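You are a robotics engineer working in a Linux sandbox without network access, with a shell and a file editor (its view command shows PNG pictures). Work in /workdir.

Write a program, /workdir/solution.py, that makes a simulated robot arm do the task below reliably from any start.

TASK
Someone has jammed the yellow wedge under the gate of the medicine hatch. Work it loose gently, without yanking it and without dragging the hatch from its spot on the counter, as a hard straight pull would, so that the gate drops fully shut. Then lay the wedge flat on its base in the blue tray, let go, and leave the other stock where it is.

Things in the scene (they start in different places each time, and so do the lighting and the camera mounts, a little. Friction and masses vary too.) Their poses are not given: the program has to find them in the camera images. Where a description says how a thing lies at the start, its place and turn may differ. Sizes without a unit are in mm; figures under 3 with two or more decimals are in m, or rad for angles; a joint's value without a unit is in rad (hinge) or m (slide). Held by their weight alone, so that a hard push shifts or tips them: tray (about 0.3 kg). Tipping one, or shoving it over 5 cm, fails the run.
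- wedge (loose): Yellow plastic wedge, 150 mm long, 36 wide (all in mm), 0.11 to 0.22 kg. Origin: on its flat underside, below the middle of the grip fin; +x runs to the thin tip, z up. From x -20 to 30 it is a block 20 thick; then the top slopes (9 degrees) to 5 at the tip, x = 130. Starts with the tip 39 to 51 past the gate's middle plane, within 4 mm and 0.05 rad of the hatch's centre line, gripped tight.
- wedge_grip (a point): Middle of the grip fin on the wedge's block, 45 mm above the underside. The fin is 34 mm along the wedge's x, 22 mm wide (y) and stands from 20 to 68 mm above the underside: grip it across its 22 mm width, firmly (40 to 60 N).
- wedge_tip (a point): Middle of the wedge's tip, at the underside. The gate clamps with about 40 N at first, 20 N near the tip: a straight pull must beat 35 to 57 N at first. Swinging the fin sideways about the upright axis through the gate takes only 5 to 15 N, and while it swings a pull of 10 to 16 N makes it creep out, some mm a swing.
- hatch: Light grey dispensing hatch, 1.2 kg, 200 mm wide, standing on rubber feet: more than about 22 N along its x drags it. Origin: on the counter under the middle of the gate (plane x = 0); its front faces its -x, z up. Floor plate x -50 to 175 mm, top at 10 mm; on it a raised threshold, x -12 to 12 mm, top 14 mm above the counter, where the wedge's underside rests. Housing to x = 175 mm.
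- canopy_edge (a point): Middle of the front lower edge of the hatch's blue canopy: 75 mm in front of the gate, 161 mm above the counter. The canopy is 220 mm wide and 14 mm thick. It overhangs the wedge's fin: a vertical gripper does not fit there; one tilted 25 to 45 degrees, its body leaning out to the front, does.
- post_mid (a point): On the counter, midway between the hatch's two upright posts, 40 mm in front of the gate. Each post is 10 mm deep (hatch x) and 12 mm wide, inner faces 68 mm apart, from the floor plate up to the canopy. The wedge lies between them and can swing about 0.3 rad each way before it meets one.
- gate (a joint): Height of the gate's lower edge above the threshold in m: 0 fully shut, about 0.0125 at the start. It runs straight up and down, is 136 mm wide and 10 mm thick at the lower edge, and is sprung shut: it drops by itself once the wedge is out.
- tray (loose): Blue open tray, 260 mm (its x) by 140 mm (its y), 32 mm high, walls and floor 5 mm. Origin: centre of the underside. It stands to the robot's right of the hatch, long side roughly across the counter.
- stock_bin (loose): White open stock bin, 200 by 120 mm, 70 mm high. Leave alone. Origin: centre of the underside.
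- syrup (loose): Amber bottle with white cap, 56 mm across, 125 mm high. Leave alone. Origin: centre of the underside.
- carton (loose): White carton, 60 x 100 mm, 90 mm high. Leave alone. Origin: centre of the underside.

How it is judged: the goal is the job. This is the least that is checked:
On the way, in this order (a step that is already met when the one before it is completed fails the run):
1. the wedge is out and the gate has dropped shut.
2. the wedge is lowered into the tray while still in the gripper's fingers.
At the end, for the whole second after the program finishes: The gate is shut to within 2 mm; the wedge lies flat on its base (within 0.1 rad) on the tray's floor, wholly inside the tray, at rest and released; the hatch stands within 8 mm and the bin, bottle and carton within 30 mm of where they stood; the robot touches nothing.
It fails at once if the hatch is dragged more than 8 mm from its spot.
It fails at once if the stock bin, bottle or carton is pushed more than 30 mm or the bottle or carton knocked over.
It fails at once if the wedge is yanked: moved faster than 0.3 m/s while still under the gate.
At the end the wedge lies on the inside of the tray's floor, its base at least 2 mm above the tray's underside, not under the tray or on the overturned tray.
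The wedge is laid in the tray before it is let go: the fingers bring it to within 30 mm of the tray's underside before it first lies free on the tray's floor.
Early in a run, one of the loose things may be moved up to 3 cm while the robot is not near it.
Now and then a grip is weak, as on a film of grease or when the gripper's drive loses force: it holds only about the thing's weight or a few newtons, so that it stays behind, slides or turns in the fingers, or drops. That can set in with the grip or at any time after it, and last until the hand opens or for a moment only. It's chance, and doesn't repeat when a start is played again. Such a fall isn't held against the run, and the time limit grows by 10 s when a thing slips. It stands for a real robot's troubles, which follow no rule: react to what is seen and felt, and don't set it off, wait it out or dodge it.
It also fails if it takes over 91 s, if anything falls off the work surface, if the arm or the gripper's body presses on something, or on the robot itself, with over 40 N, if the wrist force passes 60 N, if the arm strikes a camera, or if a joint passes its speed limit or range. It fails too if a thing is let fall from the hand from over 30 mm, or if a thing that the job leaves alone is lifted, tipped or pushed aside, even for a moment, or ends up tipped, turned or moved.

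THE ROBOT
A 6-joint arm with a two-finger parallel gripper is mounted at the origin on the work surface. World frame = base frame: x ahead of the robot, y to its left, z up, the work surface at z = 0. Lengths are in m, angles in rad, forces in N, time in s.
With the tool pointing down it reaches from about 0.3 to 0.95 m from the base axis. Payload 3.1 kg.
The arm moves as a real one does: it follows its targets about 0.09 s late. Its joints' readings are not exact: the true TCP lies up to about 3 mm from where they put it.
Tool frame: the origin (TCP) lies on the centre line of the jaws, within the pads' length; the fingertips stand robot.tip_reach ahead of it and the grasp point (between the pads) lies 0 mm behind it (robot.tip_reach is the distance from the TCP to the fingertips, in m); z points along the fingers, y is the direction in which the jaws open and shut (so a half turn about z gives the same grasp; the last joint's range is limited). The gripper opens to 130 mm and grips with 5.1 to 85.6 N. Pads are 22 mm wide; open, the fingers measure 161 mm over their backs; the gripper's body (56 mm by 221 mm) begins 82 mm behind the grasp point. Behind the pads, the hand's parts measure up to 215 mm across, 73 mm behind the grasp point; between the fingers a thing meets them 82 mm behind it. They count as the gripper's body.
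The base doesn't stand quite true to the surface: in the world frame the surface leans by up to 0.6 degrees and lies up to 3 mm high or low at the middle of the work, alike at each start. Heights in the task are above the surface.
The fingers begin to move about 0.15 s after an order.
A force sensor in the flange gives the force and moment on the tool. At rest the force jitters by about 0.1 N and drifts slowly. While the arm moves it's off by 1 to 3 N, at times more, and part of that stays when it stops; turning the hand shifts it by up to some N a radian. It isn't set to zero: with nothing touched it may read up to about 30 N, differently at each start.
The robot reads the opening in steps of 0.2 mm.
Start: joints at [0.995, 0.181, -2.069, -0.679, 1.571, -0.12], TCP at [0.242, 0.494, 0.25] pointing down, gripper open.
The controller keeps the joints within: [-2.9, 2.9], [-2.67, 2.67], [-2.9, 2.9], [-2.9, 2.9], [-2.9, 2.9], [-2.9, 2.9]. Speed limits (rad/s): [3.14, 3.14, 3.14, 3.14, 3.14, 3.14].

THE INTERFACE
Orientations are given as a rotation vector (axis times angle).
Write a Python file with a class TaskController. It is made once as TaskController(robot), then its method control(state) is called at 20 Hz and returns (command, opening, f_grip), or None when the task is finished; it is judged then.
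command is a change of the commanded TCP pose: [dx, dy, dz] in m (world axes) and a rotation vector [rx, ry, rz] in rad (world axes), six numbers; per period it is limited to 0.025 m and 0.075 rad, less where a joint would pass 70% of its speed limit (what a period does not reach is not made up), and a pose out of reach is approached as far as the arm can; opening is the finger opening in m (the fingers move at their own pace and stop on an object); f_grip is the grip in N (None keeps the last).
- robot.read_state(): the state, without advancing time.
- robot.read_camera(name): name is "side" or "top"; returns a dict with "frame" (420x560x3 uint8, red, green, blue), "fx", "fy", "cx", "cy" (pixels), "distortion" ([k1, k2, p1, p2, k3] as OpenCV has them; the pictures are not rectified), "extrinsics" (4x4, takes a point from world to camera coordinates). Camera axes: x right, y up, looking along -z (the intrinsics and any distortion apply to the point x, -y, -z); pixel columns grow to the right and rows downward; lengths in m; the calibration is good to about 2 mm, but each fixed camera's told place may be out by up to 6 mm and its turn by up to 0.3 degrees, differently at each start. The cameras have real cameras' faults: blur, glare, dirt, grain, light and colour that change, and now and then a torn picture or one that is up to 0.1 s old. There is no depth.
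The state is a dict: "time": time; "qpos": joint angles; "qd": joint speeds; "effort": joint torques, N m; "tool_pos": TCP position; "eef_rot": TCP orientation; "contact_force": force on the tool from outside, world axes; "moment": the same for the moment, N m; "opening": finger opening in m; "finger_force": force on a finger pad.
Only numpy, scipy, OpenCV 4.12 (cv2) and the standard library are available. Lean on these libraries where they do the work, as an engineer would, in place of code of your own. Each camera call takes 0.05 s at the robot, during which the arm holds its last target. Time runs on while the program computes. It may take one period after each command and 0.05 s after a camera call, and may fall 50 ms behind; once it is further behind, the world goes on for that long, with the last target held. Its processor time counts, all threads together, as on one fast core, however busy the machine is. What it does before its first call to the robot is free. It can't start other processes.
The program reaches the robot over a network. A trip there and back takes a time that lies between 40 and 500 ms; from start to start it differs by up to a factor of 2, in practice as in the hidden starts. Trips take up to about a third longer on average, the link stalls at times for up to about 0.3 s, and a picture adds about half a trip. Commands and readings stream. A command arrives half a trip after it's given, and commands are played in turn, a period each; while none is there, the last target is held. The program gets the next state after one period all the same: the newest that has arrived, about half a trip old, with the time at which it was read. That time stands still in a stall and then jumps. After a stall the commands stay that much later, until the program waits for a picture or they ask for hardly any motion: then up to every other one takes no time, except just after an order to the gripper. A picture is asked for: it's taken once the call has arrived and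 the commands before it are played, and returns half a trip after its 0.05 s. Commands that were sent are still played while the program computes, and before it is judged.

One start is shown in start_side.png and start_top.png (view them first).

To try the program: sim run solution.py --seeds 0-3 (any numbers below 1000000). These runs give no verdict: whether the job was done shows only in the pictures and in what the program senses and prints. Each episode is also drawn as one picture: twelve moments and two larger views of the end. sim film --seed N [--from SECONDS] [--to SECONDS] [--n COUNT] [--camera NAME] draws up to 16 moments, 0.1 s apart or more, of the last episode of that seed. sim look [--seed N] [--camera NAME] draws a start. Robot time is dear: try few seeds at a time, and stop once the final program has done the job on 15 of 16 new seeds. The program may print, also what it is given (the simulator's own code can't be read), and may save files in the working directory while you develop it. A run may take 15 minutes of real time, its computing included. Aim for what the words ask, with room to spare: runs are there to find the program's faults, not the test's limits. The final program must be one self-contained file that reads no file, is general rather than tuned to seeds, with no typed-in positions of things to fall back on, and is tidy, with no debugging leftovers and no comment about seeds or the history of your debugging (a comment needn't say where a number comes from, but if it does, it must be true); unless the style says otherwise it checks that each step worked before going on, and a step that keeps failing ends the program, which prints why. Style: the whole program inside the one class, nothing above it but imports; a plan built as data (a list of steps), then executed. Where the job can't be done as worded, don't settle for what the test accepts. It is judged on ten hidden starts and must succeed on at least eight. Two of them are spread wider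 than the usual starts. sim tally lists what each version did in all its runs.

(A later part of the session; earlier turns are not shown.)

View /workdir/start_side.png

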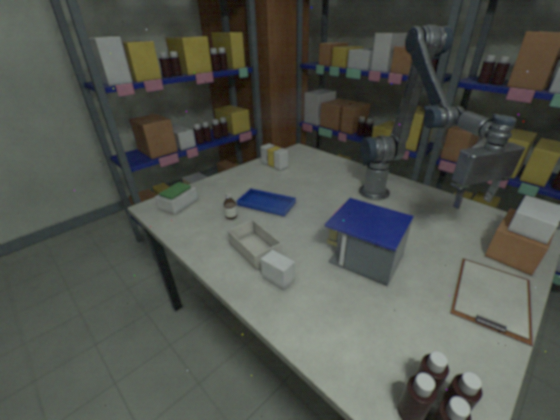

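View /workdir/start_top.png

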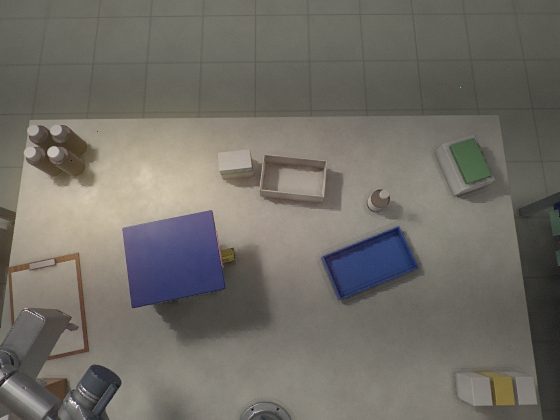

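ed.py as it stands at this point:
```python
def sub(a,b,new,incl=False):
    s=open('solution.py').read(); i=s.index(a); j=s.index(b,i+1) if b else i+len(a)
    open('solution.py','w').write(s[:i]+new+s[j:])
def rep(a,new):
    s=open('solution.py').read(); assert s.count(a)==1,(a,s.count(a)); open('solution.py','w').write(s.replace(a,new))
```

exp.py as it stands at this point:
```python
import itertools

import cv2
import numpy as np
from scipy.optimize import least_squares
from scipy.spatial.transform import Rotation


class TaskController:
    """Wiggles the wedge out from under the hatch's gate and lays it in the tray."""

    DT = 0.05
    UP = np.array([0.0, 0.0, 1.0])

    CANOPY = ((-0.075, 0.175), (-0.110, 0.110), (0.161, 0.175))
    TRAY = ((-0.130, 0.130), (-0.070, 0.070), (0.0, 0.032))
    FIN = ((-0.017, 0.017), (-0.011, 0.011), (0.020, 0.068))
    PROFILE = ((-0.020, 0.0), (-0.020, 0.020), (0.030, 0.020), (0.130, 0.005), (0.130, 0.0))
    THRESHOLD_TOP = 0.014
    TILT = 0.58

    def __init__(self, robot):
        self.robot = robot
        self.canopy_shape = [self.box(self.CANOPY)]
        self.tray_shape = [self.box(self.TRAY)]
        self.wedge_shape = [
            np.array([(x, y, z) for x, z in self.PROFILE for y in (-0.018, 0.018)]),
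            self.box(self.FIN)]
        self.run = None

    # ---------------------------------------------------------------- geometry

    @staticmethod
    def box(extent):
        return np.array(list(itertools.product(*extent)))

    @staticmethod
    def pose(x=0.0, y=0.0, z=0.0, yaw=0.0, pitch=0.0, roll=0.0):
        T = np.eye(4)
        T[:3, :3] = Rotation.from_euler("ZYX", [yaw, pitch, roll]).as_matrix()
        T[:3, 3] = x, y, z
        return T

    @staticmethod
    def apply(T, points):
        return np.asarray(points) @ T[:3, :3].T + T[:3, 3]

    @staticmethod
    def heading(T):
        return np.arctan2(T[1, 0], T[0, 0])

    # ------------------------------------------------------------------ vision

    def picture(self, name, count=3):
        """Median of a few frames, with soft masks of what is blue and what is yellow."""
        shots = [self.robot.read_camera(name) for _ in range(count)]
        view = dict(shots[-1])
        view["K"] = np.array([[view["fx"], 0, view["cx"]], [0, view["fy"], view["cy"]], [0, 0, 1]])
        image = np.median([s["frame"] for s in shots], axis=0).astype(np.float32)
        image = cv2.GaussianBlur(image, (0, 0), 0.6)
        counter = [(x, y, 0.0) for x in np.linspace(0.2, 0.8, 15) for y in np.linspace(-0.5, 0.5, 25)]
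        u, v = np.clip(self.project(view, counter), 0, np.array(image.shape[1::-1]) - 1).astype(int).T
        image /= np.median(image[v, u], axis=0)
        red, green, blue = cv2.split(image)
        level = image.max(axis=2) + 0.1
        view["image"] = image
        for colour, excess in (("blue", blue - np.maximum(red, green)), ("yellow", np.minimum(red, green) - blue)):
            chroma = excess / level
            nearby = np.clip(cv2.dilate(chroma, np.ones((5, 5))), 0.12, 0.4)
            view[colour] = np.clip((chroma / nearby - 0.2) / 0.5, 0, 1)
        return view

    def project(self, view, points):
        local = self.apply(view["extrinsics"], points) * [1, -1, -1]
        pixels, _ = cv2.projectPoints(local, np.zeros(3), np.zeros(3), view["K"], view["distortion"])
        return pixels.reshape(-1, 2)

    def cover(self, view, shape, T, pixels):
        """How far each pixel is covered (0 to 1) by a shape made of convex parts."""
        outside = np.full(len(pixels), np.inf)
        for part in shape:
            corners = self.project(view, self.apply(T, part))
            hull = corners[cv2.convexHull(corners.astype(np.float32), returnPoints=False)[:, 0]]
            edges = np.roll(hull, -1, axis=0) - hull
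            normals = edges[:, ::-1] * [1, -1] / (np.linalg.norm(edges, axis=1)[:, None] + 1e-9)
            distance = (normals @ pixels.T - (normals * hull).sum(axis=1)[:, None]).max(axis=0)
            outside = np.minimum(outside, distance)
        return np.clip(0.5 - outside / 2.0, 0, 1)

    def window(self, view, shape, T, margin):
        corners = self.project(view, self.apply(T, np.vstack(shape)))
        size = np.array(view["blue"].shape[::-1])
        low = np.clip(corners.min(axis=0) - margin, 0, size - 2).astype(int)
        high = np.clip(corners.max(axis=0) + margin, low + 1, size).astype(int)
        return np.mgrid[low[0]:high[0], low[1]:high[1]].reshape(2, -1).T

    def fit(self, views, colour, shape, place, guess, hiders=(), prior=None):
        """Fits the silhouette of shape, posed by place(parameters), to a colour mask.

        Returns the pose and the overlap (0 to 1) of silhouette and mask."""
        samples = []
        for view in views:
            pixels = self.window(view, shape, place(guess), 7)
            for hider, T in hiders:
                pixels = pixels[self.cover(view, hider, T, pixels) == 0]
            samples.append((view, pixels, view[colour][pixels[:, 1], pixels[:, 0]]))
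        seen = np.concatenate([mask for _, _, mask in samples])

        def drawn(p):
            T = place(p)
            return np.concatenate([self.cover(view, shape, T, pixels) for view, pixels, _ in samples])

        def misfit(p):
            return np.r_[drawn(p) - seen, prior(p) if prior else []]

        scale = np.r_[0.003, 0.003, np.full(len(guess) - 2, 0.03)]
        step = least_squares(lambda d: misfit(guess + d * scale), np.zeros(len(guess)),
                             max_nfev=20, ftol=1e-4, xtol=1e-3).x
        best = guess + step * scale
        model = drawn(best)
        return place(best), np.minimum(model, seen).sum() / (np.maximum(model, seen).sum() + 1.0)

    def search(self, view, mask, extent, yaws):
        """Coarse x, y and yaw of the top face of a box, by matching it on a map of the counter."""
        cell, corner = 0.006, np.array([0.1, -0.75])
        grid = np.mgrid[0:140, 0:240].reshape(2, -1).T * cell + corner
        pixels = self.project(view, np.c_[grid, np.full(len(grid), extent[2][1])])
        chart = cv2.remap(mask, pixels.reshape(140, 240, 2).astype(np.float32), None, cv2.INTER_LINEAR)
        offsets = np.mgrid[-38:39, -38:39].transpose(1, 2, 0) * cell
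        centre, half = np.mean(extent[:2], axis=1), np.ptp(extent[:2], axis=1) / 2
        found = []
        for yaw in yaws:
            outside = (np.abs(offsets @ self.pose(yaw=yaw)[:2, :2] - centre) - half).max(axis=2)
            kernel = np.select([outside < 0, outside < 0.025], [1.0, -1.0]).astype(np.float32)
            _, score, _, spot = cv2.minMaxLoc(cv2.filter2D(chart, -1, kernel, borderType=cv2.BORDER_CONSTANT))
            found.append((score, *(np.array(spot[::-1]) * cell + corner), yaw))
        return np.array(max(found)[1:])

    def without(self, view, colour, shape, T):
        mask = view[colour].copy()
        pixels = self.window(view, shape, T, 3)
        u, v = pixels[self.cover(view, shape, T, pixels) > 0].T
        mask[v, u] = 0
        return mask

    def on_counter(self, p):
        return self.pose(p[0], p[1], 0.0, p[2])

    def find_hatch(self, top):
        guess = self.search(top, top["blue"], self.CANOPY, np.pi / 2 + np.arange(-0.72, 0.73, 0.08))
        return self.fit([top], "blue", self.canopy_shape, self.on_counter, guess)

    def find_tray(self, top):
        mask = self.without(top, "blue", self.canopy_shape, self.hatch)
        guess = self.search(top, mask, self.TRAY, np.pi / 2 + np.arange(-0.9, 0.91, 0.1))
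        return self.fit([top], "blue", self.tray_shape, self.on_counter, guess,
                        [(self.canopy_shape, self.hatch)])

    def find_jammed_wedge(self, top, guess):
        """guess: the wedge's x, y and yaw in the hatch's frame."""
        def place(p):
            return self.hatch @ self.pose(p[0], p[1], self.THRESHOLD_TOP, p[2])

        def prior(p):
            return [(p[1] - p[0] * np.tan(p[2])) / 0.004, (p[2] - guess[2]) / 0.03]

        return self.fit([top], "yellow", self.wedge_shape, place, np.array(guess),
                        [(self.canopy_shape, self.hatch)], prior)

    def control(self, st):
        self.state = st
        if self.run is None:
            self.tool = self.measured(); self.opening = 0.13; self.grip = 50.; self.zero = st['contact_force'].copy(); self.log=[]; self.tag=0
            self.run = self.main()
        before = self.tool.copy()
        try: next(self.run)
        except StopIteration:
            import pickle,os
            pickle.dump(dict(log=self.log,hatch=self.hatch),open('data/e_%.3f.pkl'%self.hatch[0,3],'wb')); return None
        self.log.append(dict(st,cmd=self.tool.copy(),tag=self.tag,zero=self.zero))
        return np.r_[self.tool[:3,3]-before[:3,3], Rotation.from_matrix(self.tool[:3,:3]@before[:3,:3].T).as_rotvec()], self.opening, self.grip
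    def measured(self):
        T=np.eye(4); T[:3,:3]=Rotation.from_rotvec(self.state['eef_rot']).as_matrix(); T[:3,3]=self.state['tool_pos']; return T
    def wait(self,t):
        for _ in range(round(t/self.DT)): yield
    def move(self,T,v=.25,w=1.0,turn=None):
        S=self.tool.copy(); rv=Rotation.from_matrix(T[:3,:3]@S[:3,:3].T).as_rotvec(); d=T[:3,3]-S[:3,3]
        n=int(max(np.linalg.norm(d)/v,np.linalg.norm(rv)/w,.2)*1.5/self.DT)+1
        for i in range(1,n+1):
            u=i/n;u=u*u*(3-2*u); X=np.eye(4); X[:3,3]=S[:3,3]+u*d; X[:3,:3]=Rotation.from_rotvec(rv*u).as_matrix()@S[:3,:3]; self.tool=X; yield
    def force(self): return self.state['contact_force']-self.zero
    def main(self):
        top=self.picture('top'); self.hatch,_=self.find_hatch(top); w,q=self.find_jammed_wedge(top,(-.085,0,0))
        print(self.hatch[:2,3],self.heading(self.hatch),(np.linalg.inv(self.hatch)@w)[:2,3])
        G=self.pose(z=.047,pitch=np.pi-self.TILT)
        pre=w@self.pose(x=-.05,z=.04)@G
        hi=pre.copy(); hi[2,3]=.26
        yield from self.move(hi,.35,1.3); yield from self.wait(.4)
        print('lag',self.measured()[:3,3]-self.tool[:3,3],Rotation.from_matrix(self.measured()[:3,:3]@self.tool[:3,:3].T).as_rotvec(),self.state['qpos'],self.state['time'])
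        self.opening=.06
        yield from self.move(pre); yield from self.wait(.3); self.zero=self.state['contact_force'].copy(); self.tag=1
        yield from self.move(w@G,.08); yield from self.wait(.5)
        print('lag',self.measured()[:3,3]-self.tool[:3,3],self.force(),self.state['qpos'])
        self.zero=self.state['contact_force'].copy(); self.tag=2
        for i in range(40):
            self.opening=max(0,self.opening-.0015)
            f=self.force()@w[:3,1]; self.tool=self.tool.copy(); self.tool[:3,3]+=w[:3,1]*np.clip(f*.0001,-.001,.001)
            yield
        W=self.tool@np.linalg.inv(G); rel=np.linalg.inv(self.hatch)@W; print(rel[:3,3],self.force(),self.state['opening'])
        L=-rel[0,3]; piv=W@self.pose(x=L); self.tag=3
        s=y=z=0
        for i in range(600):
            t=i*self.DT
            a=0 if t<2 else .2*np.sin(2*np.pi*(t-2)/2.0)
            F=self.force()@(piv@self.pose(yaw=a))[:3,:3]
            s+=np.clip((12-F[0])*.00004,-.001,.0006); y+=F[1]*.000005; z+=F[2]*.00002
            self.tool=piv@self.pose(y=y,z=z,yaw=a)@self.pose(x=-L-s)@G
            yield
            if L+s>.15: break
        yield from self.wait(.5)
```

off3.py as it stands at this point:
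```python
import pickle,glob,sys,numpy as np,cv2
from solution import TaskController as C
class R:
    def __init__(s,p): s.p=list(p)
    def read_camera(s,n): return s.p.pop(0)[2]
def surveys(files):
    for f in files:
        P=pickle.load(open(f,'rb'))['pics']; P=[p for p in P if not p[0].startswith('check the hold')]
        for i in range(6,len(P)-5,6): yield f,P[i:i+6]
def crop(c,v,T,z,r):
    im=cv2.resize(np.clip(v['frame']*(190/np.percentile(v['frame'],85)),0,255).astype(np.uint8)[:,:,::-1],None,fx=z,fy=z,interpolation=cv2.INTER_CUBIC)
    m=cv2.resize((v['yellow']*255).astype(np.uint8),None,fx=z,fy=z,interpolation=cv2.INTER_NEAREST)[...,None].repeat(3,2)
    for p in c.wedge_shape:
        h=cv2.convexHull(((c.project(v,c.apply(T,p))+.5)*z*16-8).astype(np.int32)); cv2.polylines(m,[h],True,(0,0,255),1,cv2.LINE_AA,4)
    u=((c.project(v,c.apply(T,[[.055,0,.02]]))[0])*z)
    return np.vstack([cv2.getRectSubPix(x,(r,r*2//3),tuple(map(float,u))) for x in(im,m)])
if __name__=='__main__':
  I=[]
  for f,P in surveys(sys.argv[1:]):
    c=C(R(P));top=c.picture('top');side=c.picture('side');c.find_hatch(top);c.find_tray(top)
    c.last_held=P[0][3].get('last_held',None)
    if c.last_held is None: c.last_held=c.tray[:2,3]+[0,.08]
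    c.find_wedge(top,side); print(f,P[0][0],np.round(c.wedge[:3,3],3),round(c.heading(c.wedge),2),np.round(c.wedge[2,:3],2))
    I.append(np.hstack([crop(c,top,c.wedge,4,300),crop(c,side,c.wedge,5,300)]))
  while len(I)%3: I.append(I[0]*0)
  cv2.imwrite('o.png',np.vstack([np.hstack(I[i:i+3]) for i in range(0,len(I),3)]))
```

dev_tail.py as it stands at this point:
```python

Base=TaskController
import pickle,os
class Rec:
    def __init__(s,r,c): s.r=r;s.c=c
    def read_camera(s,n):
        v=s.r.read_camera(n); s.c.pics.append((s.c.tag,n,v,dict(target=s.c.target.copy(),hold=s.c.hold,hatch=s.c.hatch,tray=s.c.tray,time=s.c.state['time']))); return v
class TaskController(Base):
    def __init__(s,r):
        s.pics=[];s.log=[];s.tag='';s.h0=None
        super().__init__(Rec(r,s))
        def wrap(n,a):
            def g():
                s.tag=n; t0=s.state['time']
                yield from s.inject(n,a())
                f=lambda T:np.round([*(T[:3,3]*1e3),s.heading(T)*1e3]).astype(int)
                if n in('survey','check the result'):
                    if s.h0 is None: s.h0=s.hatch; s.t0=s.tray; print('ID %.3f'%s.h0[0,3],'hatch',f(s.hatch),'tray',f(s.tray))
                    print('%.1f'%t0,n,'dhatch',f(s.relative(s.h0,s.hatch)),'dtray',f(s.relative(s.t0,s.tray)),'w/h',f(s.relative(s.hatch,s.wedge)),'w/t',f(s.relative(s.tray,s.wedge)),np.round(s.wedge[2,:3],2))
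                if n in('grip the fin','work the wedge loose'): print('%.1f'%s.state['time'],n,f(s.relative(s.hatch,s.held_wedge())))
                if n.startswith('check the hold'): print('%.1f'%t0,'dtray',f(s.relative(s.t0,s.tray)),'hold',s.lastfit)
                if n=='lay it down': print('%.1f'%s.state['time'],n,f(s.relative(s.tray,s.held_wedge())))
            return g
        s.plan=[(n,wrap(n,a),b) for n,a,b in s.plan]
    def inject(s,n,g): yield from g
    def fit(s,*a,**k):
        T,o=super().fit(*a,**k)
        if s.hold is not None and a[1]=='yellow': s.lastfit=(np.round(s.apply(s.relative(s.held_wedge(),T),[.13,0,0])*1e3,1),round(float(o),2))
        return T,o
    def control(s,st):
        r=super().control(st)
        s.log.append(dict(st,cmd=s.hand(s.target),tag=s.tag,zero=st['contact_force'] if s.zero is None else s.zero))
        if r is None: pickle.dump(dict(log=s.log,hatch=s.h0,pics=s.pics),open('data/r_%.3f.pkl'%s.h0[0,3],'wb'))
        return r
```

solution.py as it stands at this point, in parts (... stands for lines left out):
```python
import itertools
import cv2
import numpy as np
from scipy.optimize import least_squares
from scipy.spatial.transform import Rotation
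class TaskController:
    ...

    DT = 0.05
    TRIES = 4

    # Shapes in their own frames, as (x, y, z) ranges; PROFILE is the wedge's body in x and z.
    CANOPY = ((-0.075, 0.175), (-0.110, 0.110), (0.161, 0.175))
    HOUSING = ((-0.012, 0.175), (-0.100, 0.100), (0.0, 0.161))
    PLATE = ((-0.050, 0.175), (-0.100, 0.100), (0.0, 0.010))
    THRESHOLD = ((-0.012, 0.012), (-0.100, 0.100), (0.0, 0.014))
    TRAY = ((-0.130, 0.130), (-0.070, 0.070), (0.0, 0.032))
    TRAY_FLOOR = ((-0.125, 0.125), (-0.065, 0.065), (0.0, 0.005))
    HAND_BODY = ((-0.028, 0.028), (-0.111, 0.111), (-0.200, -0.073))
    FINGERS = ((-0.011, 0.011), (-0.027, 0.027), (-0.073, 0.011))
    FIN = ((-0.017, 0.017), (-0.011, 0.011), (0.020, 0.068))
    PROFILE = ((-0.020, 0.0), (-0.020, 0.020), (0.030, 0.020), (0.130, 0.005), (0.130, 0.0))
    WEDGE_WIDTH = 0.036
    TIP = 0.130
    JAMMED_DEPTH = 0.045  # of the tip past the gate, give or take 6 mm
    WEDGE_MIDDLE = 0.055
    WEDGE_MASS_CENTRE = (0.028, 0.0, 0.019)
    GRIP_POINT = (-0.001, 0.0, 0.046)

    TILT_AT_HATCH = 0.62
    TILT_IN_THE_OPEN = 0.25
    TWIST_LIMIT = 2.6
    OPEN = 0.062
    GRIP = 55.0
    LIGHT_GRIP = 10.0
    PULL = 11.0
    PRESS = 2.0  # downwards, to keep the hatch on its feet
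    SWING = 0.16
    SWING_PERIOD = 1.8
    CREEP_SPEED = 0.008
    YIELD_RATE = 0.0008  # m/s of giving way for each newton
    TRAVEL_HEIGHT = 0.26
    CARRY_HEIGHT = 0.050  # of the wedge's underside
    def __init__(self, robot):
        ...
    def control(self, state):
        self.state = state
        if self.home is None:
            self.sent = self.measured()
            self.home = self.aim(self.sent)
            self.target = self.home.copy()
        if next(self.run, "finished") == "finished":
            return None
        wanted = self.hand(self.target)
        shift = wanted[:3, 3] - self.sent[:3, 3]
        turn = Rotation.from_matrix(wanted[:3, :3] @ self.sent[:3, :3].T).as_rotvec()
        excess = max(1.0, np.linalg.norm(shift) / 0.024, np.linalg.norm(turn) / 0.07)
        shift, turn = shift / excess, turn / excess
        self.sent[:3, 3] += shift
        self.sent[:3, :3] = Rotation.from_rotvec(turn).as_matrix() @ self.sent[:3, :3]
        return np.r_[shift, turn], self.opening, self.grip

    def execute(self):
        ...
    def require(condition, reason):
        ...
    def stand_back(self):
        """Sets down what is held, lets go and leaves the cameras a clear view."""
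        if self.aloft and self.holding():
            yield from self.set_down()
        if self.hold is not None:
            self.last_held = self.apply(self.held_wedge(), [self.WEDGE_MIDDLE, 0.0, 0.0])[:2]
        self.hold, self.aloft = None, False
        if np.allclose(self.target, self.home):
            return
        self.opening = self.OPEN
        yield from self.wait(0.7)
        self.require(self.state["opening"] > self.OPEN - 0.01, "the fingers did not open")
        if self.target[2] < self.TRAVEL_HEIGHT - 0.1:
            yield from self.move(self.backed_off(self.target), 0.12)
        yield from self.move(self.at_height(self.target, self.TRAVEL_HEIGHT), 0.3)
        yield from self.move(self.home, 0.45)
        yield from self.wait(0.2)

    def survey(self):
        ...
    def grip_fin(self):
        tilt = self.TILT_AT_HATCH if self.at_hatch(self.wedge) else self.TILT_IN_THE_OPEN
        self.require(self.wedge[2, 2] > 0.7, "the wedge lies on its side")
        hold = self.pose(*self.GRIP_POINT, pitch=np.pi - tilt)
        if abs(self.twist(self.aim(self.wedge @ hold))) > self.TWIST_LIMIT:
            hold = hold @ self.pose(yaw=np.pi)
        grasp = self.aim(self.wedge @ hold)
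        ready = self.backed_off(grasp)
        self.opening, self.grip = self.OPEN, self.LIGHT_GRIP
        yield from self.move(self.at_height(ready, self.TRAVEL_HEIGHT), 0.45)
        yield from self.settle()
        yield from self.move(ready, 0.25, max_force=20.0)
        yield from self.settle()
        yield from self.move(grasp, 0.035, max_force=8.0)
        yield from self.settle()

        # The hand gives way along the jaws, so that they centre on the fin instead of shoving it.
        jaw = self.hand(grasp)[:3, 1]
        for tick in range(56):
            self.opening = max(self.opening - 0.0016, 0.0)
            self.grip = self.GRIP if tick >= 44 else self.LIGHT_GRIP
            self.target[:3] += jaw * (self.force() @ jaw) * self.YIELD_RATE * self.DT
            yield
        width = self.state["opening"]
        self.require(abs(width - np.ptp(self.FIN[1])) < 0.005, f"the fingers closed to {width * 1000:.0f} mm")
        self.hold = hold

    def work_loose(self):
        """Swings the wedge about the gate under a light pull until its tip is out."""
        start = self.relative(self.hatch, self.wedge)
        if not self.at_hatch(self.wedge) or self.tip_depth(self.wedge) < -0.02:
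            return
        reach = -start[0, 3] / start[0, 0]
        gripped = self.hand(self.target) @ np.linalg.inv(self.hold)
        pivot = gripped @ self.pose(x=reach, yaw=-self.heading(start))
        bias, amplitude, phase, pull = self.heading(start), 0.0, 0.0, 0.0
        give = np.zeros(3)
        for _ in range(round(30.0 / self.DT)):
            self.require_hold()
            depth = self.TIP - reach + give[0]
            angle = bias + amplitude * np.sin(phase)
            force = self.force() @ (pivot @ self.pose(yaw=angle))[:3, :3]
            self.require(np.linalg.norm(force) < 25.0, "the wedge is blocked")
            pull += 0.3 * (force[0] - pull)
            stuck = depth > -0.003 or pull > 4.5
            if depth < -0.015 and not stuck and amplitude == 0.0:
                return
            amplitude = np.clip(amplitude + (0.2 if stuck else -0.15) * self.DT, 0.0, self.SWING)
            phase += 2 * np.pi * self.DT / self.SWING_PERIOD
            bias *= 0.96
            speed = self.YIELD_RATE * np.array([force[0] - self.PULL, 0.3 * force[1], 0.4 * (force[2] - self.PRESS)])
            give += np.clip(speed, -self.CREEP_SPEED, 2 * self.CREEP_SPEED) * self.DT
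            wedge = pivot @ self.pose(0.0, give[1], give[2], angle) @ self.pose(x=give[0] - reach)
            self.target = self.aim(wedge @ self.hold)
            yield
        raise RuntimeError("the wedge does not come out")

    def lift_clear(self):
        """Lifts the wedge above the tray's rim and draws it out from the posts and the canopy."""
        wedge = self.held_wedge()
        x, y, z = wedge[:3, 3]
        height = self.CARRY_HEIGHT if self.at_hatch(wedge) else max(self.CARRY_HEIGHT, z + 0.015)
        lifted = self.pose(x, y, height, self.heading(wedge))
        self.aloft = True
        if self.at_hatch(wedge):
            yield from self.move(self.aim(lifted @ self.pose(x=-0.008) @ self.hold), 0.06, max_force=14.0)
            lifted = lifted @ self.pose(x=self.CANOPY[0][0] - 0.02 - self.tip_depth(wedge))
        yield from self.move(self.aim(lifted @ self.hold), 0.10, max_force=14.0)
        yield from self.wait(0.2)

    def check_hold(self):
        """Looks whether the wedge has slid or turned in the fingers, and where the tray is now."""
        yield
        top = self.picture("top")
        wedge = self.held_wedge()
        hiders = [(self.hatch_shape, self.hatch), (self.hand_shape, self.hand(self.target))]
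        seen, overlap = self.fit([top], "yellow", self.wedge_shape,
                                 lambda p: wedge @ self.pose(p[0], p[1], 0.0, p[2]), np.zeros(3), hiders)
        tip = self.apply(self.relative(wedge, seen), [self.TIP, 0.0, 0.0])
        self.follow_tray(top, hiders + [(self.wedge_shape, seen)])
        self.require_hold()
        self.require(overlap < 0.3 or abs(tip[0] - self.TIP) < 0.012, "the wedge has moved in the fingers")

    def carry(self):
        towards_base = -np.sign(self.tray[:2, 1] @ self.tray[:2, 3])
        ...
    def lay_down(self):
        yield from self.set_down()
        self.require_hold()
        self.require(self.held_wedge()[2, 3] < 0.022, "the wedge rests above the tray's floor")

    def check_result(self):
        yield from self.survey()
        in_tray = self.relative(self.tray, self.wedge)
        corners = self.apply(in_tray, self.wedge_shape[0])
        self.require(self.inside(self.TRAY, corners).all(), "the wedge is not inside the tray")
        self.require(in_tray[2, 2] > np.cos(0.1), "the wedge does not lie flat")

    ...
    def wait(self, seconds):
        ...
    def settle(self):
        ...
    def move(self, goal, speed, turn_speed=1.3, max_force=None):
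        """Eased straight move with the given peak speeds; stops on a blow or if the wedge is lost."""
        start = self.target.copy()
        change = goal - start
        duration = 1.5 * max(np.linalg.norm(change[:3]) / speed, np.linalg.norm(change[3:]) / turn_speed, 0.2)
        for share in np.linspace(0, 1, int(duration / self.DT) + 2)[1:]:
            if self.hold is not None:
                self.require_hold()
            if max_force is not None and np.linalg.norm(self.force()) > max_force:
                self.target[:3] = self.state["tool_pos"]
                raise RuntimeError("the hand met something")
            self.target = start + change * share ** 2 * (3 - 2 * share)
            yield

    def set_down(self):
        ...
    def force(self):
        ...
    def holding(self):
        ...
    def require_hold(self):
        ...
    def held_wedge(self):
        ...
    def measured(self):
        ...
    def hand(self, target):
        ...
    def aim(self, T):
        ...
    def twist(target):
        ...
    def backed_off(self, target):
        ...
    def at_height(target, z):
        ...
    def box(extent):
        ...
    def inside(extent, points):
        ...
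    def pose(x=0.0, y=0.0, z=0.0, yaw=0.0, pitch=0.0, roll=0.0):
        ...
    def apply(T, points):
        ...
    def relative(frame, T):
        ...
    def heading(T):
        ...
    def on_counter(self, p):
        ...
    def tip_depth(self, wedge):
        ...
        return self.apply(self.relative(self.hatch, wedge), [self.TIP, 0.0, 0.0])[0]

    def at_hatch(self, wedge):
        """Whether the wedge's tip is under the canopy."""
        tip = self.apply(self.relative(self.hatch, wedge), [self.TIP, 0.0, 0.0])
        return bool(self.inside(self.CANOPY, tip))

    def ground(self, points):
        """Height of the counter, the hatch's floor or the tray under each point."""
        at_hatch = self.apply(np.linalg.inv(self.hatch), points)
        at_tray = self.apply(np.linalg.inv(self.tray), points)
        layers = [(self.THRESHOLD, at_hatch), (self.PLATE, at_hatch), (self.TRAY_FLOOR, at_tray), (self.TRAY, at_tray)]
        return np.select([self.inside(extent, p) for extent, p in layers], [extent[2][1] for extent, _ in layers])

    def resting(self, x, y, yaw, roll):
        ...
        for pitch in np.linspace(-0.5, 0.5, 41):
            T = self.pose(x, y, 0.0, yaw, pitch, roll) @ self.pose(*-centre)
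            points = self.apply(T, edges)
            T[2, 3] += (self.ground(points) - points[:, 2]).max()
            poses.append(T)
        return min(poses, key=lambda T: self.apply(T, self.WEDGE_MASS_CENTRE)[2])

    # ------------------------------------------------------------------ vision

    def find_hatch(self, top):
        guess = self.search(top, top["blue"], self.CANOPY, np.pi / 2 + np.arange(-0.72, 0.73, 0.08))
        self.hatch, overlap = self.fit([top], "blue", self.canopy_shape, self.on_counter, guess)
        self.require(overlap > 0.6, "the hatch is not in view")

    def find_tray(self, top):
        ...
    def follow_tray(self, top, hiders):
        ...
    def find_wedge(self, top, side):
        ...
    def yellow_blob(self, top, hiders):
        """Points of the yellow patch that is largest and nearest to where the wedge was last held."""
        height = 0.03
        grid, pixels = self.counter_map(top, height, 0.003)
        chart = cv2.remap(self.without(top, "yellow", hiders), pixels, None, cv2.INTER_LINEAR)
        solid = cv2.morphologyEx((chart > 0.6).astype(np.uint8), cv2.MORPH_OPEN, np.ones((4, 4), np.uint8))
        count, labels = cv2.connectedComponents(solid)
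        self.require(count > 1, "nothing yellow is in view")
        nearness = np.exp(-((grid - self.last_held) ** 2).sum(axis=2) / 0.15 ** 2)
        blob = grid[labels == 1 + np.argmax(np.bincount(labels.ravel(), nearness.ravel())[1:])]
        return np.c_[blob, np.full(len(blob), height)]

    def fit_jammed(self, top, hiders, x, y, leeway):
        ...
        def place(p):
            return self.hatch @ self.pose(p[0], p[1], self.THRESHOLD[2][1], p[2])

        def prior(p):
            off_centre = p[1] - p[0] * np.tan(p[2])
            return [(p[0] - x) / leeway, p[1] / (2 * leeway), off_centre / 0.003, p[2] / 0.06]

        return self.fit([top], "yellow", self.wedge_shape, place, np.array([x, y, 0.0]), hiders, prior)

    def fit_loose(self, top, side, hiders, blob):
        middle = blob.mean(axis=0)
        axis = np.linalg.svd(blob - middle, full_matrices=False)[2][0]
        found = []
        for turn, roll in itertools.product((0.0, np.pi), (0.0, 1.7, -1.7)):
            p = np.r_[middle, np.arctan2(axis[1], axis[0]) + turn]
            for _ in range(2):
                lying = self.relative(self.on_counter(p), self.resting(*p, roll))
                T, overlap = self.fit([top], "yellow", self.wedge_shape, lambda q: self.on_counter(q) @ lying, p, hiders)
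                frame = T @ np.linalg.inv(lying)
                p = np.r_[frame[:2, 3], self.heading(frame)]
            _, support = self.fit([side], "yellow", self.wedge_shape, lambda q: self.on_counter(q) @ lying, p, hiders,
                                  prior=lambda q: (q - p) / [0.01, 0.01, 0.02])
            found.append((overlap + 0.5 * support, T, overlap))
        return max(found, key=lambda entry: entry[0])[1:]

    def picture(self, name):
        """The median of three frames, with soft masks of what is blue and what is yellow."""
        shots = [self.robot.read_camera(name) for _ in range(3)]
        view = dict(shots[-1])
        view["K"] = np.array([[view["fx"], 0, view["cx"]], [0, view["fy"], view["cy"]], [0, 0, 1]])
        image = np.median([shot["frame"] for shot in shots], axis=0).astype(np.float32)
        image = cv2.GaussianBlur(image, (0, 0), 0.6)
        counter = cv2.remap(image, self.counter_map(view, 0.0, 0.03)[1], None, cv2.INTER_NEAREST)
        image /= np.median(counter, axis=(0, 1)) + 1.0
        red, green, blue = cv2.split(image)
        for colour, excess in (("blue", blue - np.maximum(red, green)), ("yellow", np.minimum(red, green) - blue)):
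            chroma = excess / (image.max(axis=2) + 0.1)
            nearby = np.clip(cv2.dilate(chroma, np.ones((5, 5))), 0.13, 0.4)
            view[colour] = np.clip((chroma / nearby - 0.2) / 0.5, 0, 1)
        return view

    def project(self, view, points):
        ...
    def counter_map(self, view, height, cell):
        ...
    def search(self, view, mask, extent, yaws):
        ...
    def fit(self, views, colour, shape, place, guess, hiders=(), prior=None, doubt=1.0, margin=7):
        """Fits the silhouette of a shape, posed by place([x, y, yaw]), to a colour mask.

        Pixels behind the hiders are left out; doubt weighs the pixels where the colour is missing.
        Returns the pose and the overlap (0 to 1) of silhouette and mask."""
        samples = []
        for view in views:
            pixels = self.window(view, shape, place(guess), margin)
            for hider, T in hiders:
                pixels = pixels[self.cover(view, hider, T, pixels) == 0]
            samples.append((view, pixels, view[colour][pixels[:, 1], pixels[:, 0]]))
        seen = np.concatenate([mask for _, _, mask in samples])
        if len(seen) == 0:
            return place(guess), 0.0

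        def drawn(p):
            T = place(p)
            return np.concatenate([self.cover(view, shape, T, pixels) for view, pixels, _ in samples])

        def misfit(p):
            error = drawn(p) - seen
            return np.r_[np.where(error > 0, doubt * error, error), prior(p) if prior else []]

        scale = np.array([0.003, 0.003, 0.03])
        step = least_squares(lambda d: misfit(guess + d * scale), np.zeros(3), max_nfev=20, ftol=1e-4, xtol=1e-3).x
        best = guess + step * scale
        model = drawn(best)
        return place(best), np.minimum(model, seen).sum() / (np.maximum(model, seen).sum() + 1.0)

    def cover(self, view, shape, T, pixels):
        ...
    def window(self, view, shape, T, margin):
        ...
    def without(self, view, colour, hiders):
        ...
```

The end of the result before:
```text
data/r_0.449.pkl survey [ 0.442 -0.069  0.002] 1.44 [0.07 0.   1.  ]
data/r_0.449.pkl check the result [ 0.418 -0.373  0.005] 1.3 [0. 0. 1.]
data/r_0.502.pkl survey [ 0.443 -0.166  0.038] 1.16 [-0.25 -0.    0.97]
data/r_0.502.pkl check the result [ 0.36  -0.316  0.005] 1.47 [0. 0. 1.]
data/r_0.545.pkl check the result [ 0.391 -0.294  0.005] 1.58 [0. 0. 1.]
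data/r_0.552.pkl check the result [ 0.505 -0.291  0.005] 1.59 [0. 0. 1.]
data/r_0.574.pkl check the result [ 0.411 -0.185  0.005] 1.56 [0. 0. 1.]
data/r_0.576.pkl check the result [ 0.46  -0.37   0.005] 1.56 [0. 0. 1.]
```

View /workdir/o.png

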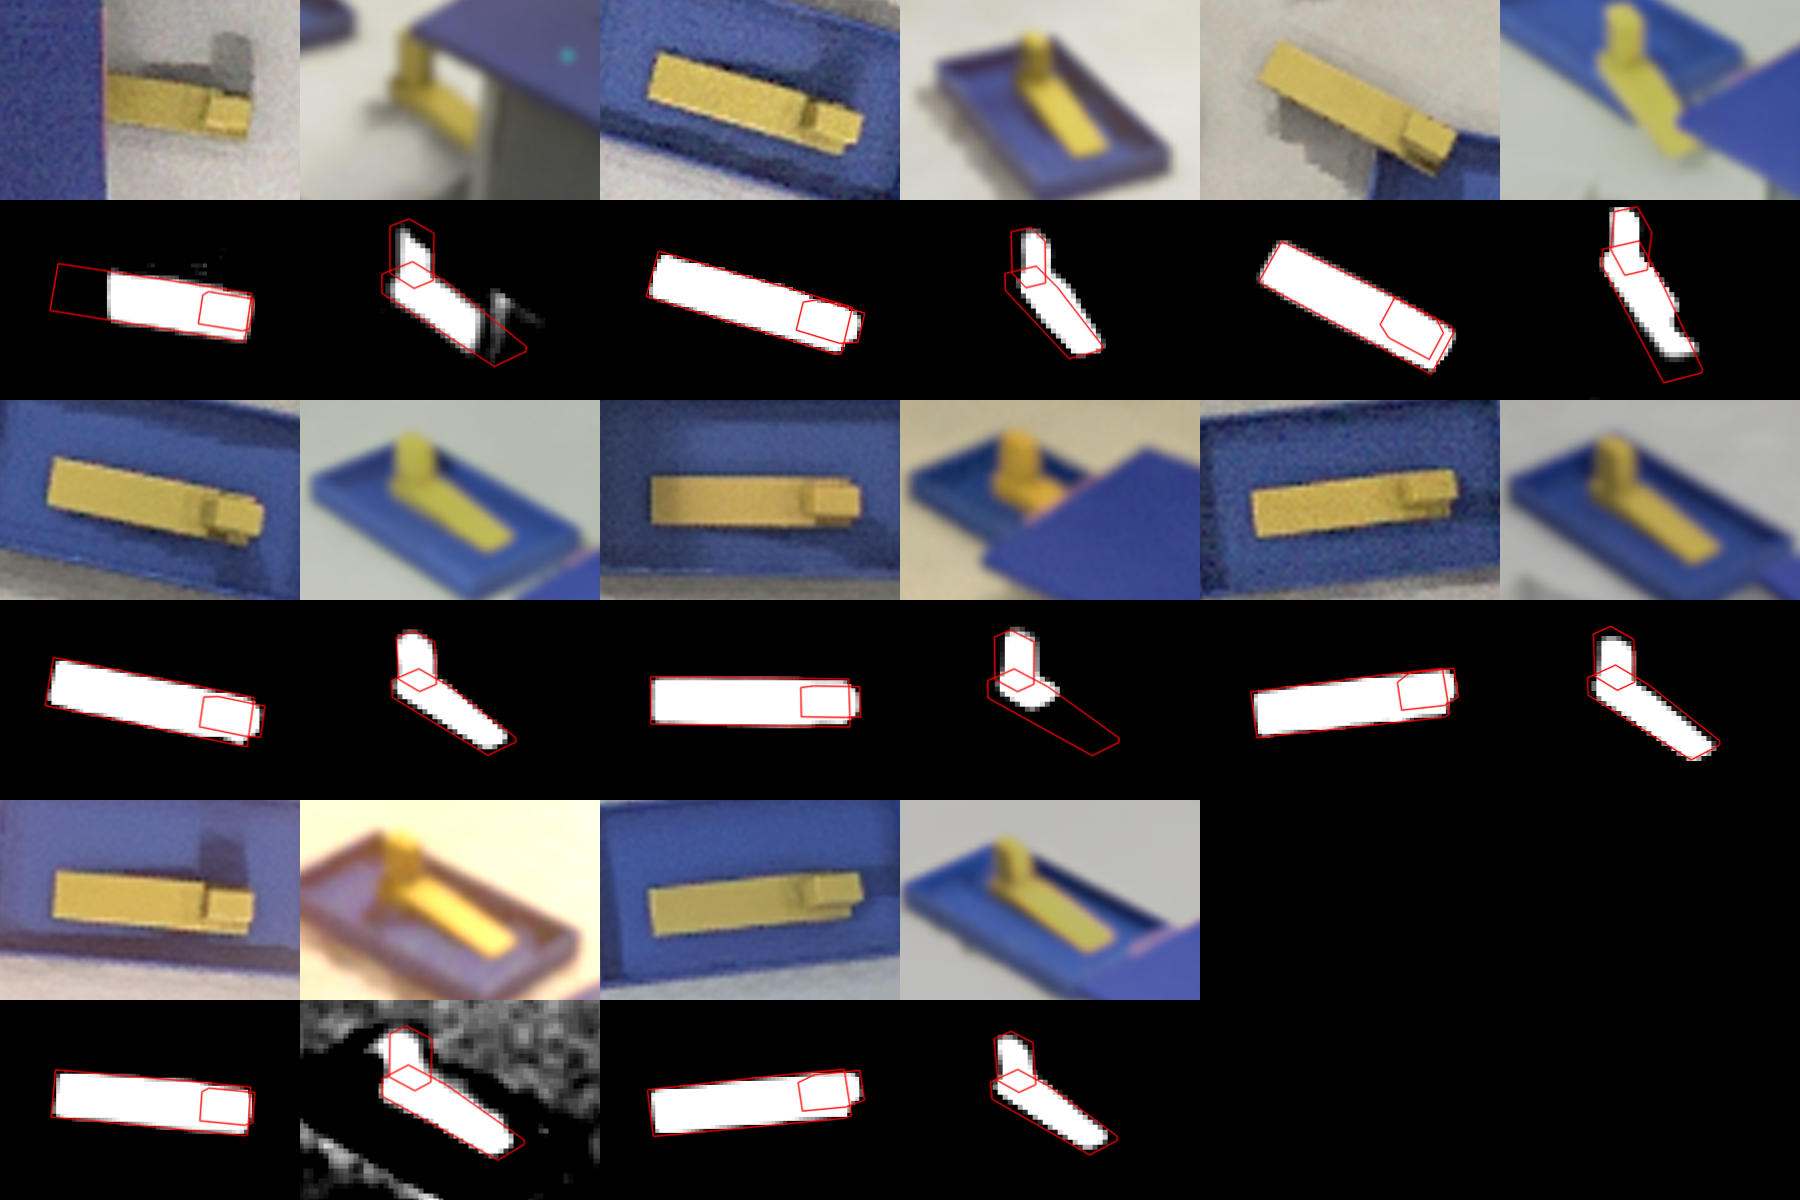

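```bash
cd /workdir; python3 - <<'E'
from ed import *
sub("    def ground(","    # ------------------------------------------------------------------ vision","")
rep("    PLATE = ((-0.050, 0.175), (-0.100, 0.100), (0.0, 0.010))\n    THRESHOLD = ((-0.012, 0.012), (-0.100, 0.100), (0.0, 0.014))\n","")
rep("self.THRESHOLD[2][1]","self.THRESHOLD_TOP")
rep("    WEDGE_WIDTH = 0.036\n","    THRESHOLD_TOP = 0.014\n    WEDGE_WIDTH = 0.036\n")
rep("    WEDGE_MASS_CENTRE = (0.028, 0.0, 0.019)\n","    TOPPLED_ROLL = 1.65\n")
rep("    TILT_IN_THE_OPEN = 0.25\n","    TILT_IN_THE_OPEN = 0.25\n    TILT_IF_TOPPLED = 0.8\n")
sub("    def fit_loose","    def picture",'''    def fit_loose(self, top, side, hiders, blob):
        """Fits the full pose in both views: upright or on either side, lying low or on the tray's rim."""
        middle = blob.mean(axis=0)
        axis = np.linalg.svd(blob - middle, full_matrices=False)[2][0]
        axis *= np.sign(axis @ self.last_held[:2, 0])
        corners = np.vstack(self.wedge_shape)

        def place(p):
            """p: x, y and yaw of the wedge's middle, the height of its lowest corner, pitch and roll."""
            T = self.pose(p[0], p[1], 0.0, p[2], p[4], p[5]) @ self.pose(x=-self.WEDGE_MIDDLE)
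            T[2, 3] += p[3] - self.apply(T, corners)[:, 2].min()
            return T

        found = []
        for roll, height in itertools.product((0.0, self.TOPPLED_ROLL, -self.TOPPLED_ROLL), (0.003, 0.025)):
            guess = np.r_[middle, np.arctan2(axis[1], axis[0]), height, 0.0, roll]
            found.append(self.fit([top, side], "yellow", self.wedge_shape, place, guess, hiders,
                                  prior=lambda p: (p - guess)[3:] / [0.002, 0.03, 0.04]))
        return max(found, key=lambda fitted: fitted[1])

''')
rep("        nearness = np.exp(-((grid - self.last_held) ** 2).sum(axis=2) / 0.15 ** 2)\n",
"        expected = self.apply(self.last_held, [self.WEDGE_MIDDLE, 0.0, 0.0])[:2]\n        nearness = np.exp(-((grid - expected) ** 2).sum(axis=2) / 0.15 ** 2)\n")
rep("self.last_held = self.apply(self.held_wedge(), [self.WEDGE_MIDDLE, 0.0, 0.0])[:2]","self.last_held = self.held_wedge()")
rep("posed by place([x, y, yaw])","posed by place([x, y, yaw, ...])")
sub("        scale = np.array([0.003","        best =",'''        scale = np.array([0.003, 0.003, 0.03, 0.003, 0.03, 0.03])[:len(guess)]
        step = least_squares(lambda d: misfit(guess + d * scale), np.zeros(len(guess)),
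                             max_nfev=20, ftol=1e-3, xtol=1e-3).x
''')
sub("        tilt = self.TILT_AT_HATCH if","        if abs(self.twist",'''        if self.wedge[2, 2] > 0.7:
            tilt = self.TILT_AT_HATCH if self.at_hatch(self.wedge) else self.TILT_IN_THE_OPEN
            hold, width = self.pose(*self.GRIP_POINT, pitch=np.pi - tilt), np.ptp(self.FIN[1])
        else:
            # A toppled wedge is taken by the fin's two ends, so that tilting the hand rights it.
            up = np.sign(self.wedge[2, 1])
            point = np.add(self.GRIP_POINT, [0.0, 0.004 * up, 0.004])
            hold = self.pose(*point, yaw=-up * np.pi / 2, pitch=np.pi - (self.TOPPLED_ROLL - self.TILT_IF_TOPPLED))
            width = np.ptp(self.FIN[0])
''')
rep("self.move(grasp, 0.035, max_force=8.0)","self.move(grasp, 0.035, max_force=8.0, slack=0.01)")
rep("        jaw = self.hand(grasp)[:3, 1]\n","        jaw = self.hand(self.target)[:3, 1]\n")
sub('        width = self.state["opening"]','        self.hold = hold','''        gap = self.state["opening"]
        self.require(abs(gap - width) < 0.005, f"the fingers closed to {gap * 1000:.0f} mm")
''')
sub("    def move(","        start = self",'''    def move(self, goal, speed, turn_speed=1.3, max_force=np.inf, slack=0.0):
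        """Eased straight move with the given peak speeds.

        It fails if the wedge is lost, or if the hand meets something further than slack from the goal."""
''')
sub("            if max_force is not None and","            self.target = start",'''            if np.linalg.norm(self.force()) > max_force:
                self.target[:3] = self.state["tool_pos"]
                self.require(np.linalg.norm(goal[:3] - self.target[:3]) < slack, "the hand met something")
                return
''')
rep("            self.sent = self.measured()\n","            self.sent, self.zero = self.measured(), state[\"contact_force\"].copy()\n")
sub("        wedge = self.held_wedge()\n        x, y, z","        yield from self.wait(0.2)\n\n    def check_hold",'''        wedge = self.held_wedge()
        x, y, z = wedge[:3, 3]
        if self.at_hatch(wedge):
            level = self.pose(x, y, self.CARRY_HEIGHT, self.heading(wedge)) @ self.pose(x=-0.008)
            clear = level @ self.pose(x=self.CANOPY[0][0] - 0.012 - self.tip_depth(wedge))
        else:
            level = clear = self.pose(x, y, max(self.CARRY_HEIGHT + 0.01, z + 0.02), self.heading(wedge))
        self.aloft = True
        raised = np.r_[self.aim(level @ self.hold)[:3], self.target[3:]]
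        yield from self.move(raised, 0.06, max_force=14.0)
        yield from self.move(self.aim(clear @ self.hold), 0.10, turn_speed=0.9, max_force=14.0)
''')
rep('''self.inside(self.TRAY, corners).all(), "the wedge is not inside the tray")
        self.require(in_tray[2, 2] > np.cos(0.1), "the wedge does not lie flat")''','''self.inside(self.TRAY_FLOOR, corners).all(), "the wedge is not inside the tray")
        self.require(in_tray[2, 2] > 0.9, "the wedge does not lie on its base")''')
rep("self.held_wedge()[2, 3] < 0.022","self.held_wedge()[2, 3] < 0.026")
E
sed -i "s/c.last_held=c.tray\[:2,3\]+\[0,.08\]/c.last_held=c.tray@c.pose(x=.03)/" off3.py
sed -i "s/tray=s.c.tray,/tray=s.c.tray,last_held=s.c.last_held,/; s/if r is None: pickle/if (r is None or 88<st['time']<88.1) and s.h0 is not None: pickle/" dev_tail.py
time python3 off3.py data/r_*
```

View /workdir/o.png

```text
data/r_0.449.pkl survey [ 0.442 -0.071  0.003] 1.43 [ 0.01 -0.01  1.  ]
data/r_0.449.pkl check the result [ 0.417 -0.372  0.013] 1.3 [-0.05 -0.05  1.  ]
data/r_0.502.pkl survey [ 0.443 -0.167  0.032] 1.18 [-0.03  0.01  1.  ]
data/r_0.502.pkl check the result [ 0.36  -0.316  0.007] 1.48 [-0.02 -0.03  1.  ]
data/r_0.545.pkl check the result [ 0.39  -0.294  0.01 ] 1.57 [-0.05 -0.01  1.  ]
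data/r_0.552.pkl check the result [ 0.505 -0.291  0.002] 1.58 [-0.   -0.03  1.  ]
data/r_0.574.pkl check the result [ 0.411 -0.187  0.005] 1.56 [-0.    0.03  1.  ]
data/r_0.576.pkl check the result [ 0.46  -0.371  0.007] 1.56 [-0.01 -0.05  1.  ]

real	0m19.494s
user	0m35.066s
sys	0m1.264s
```

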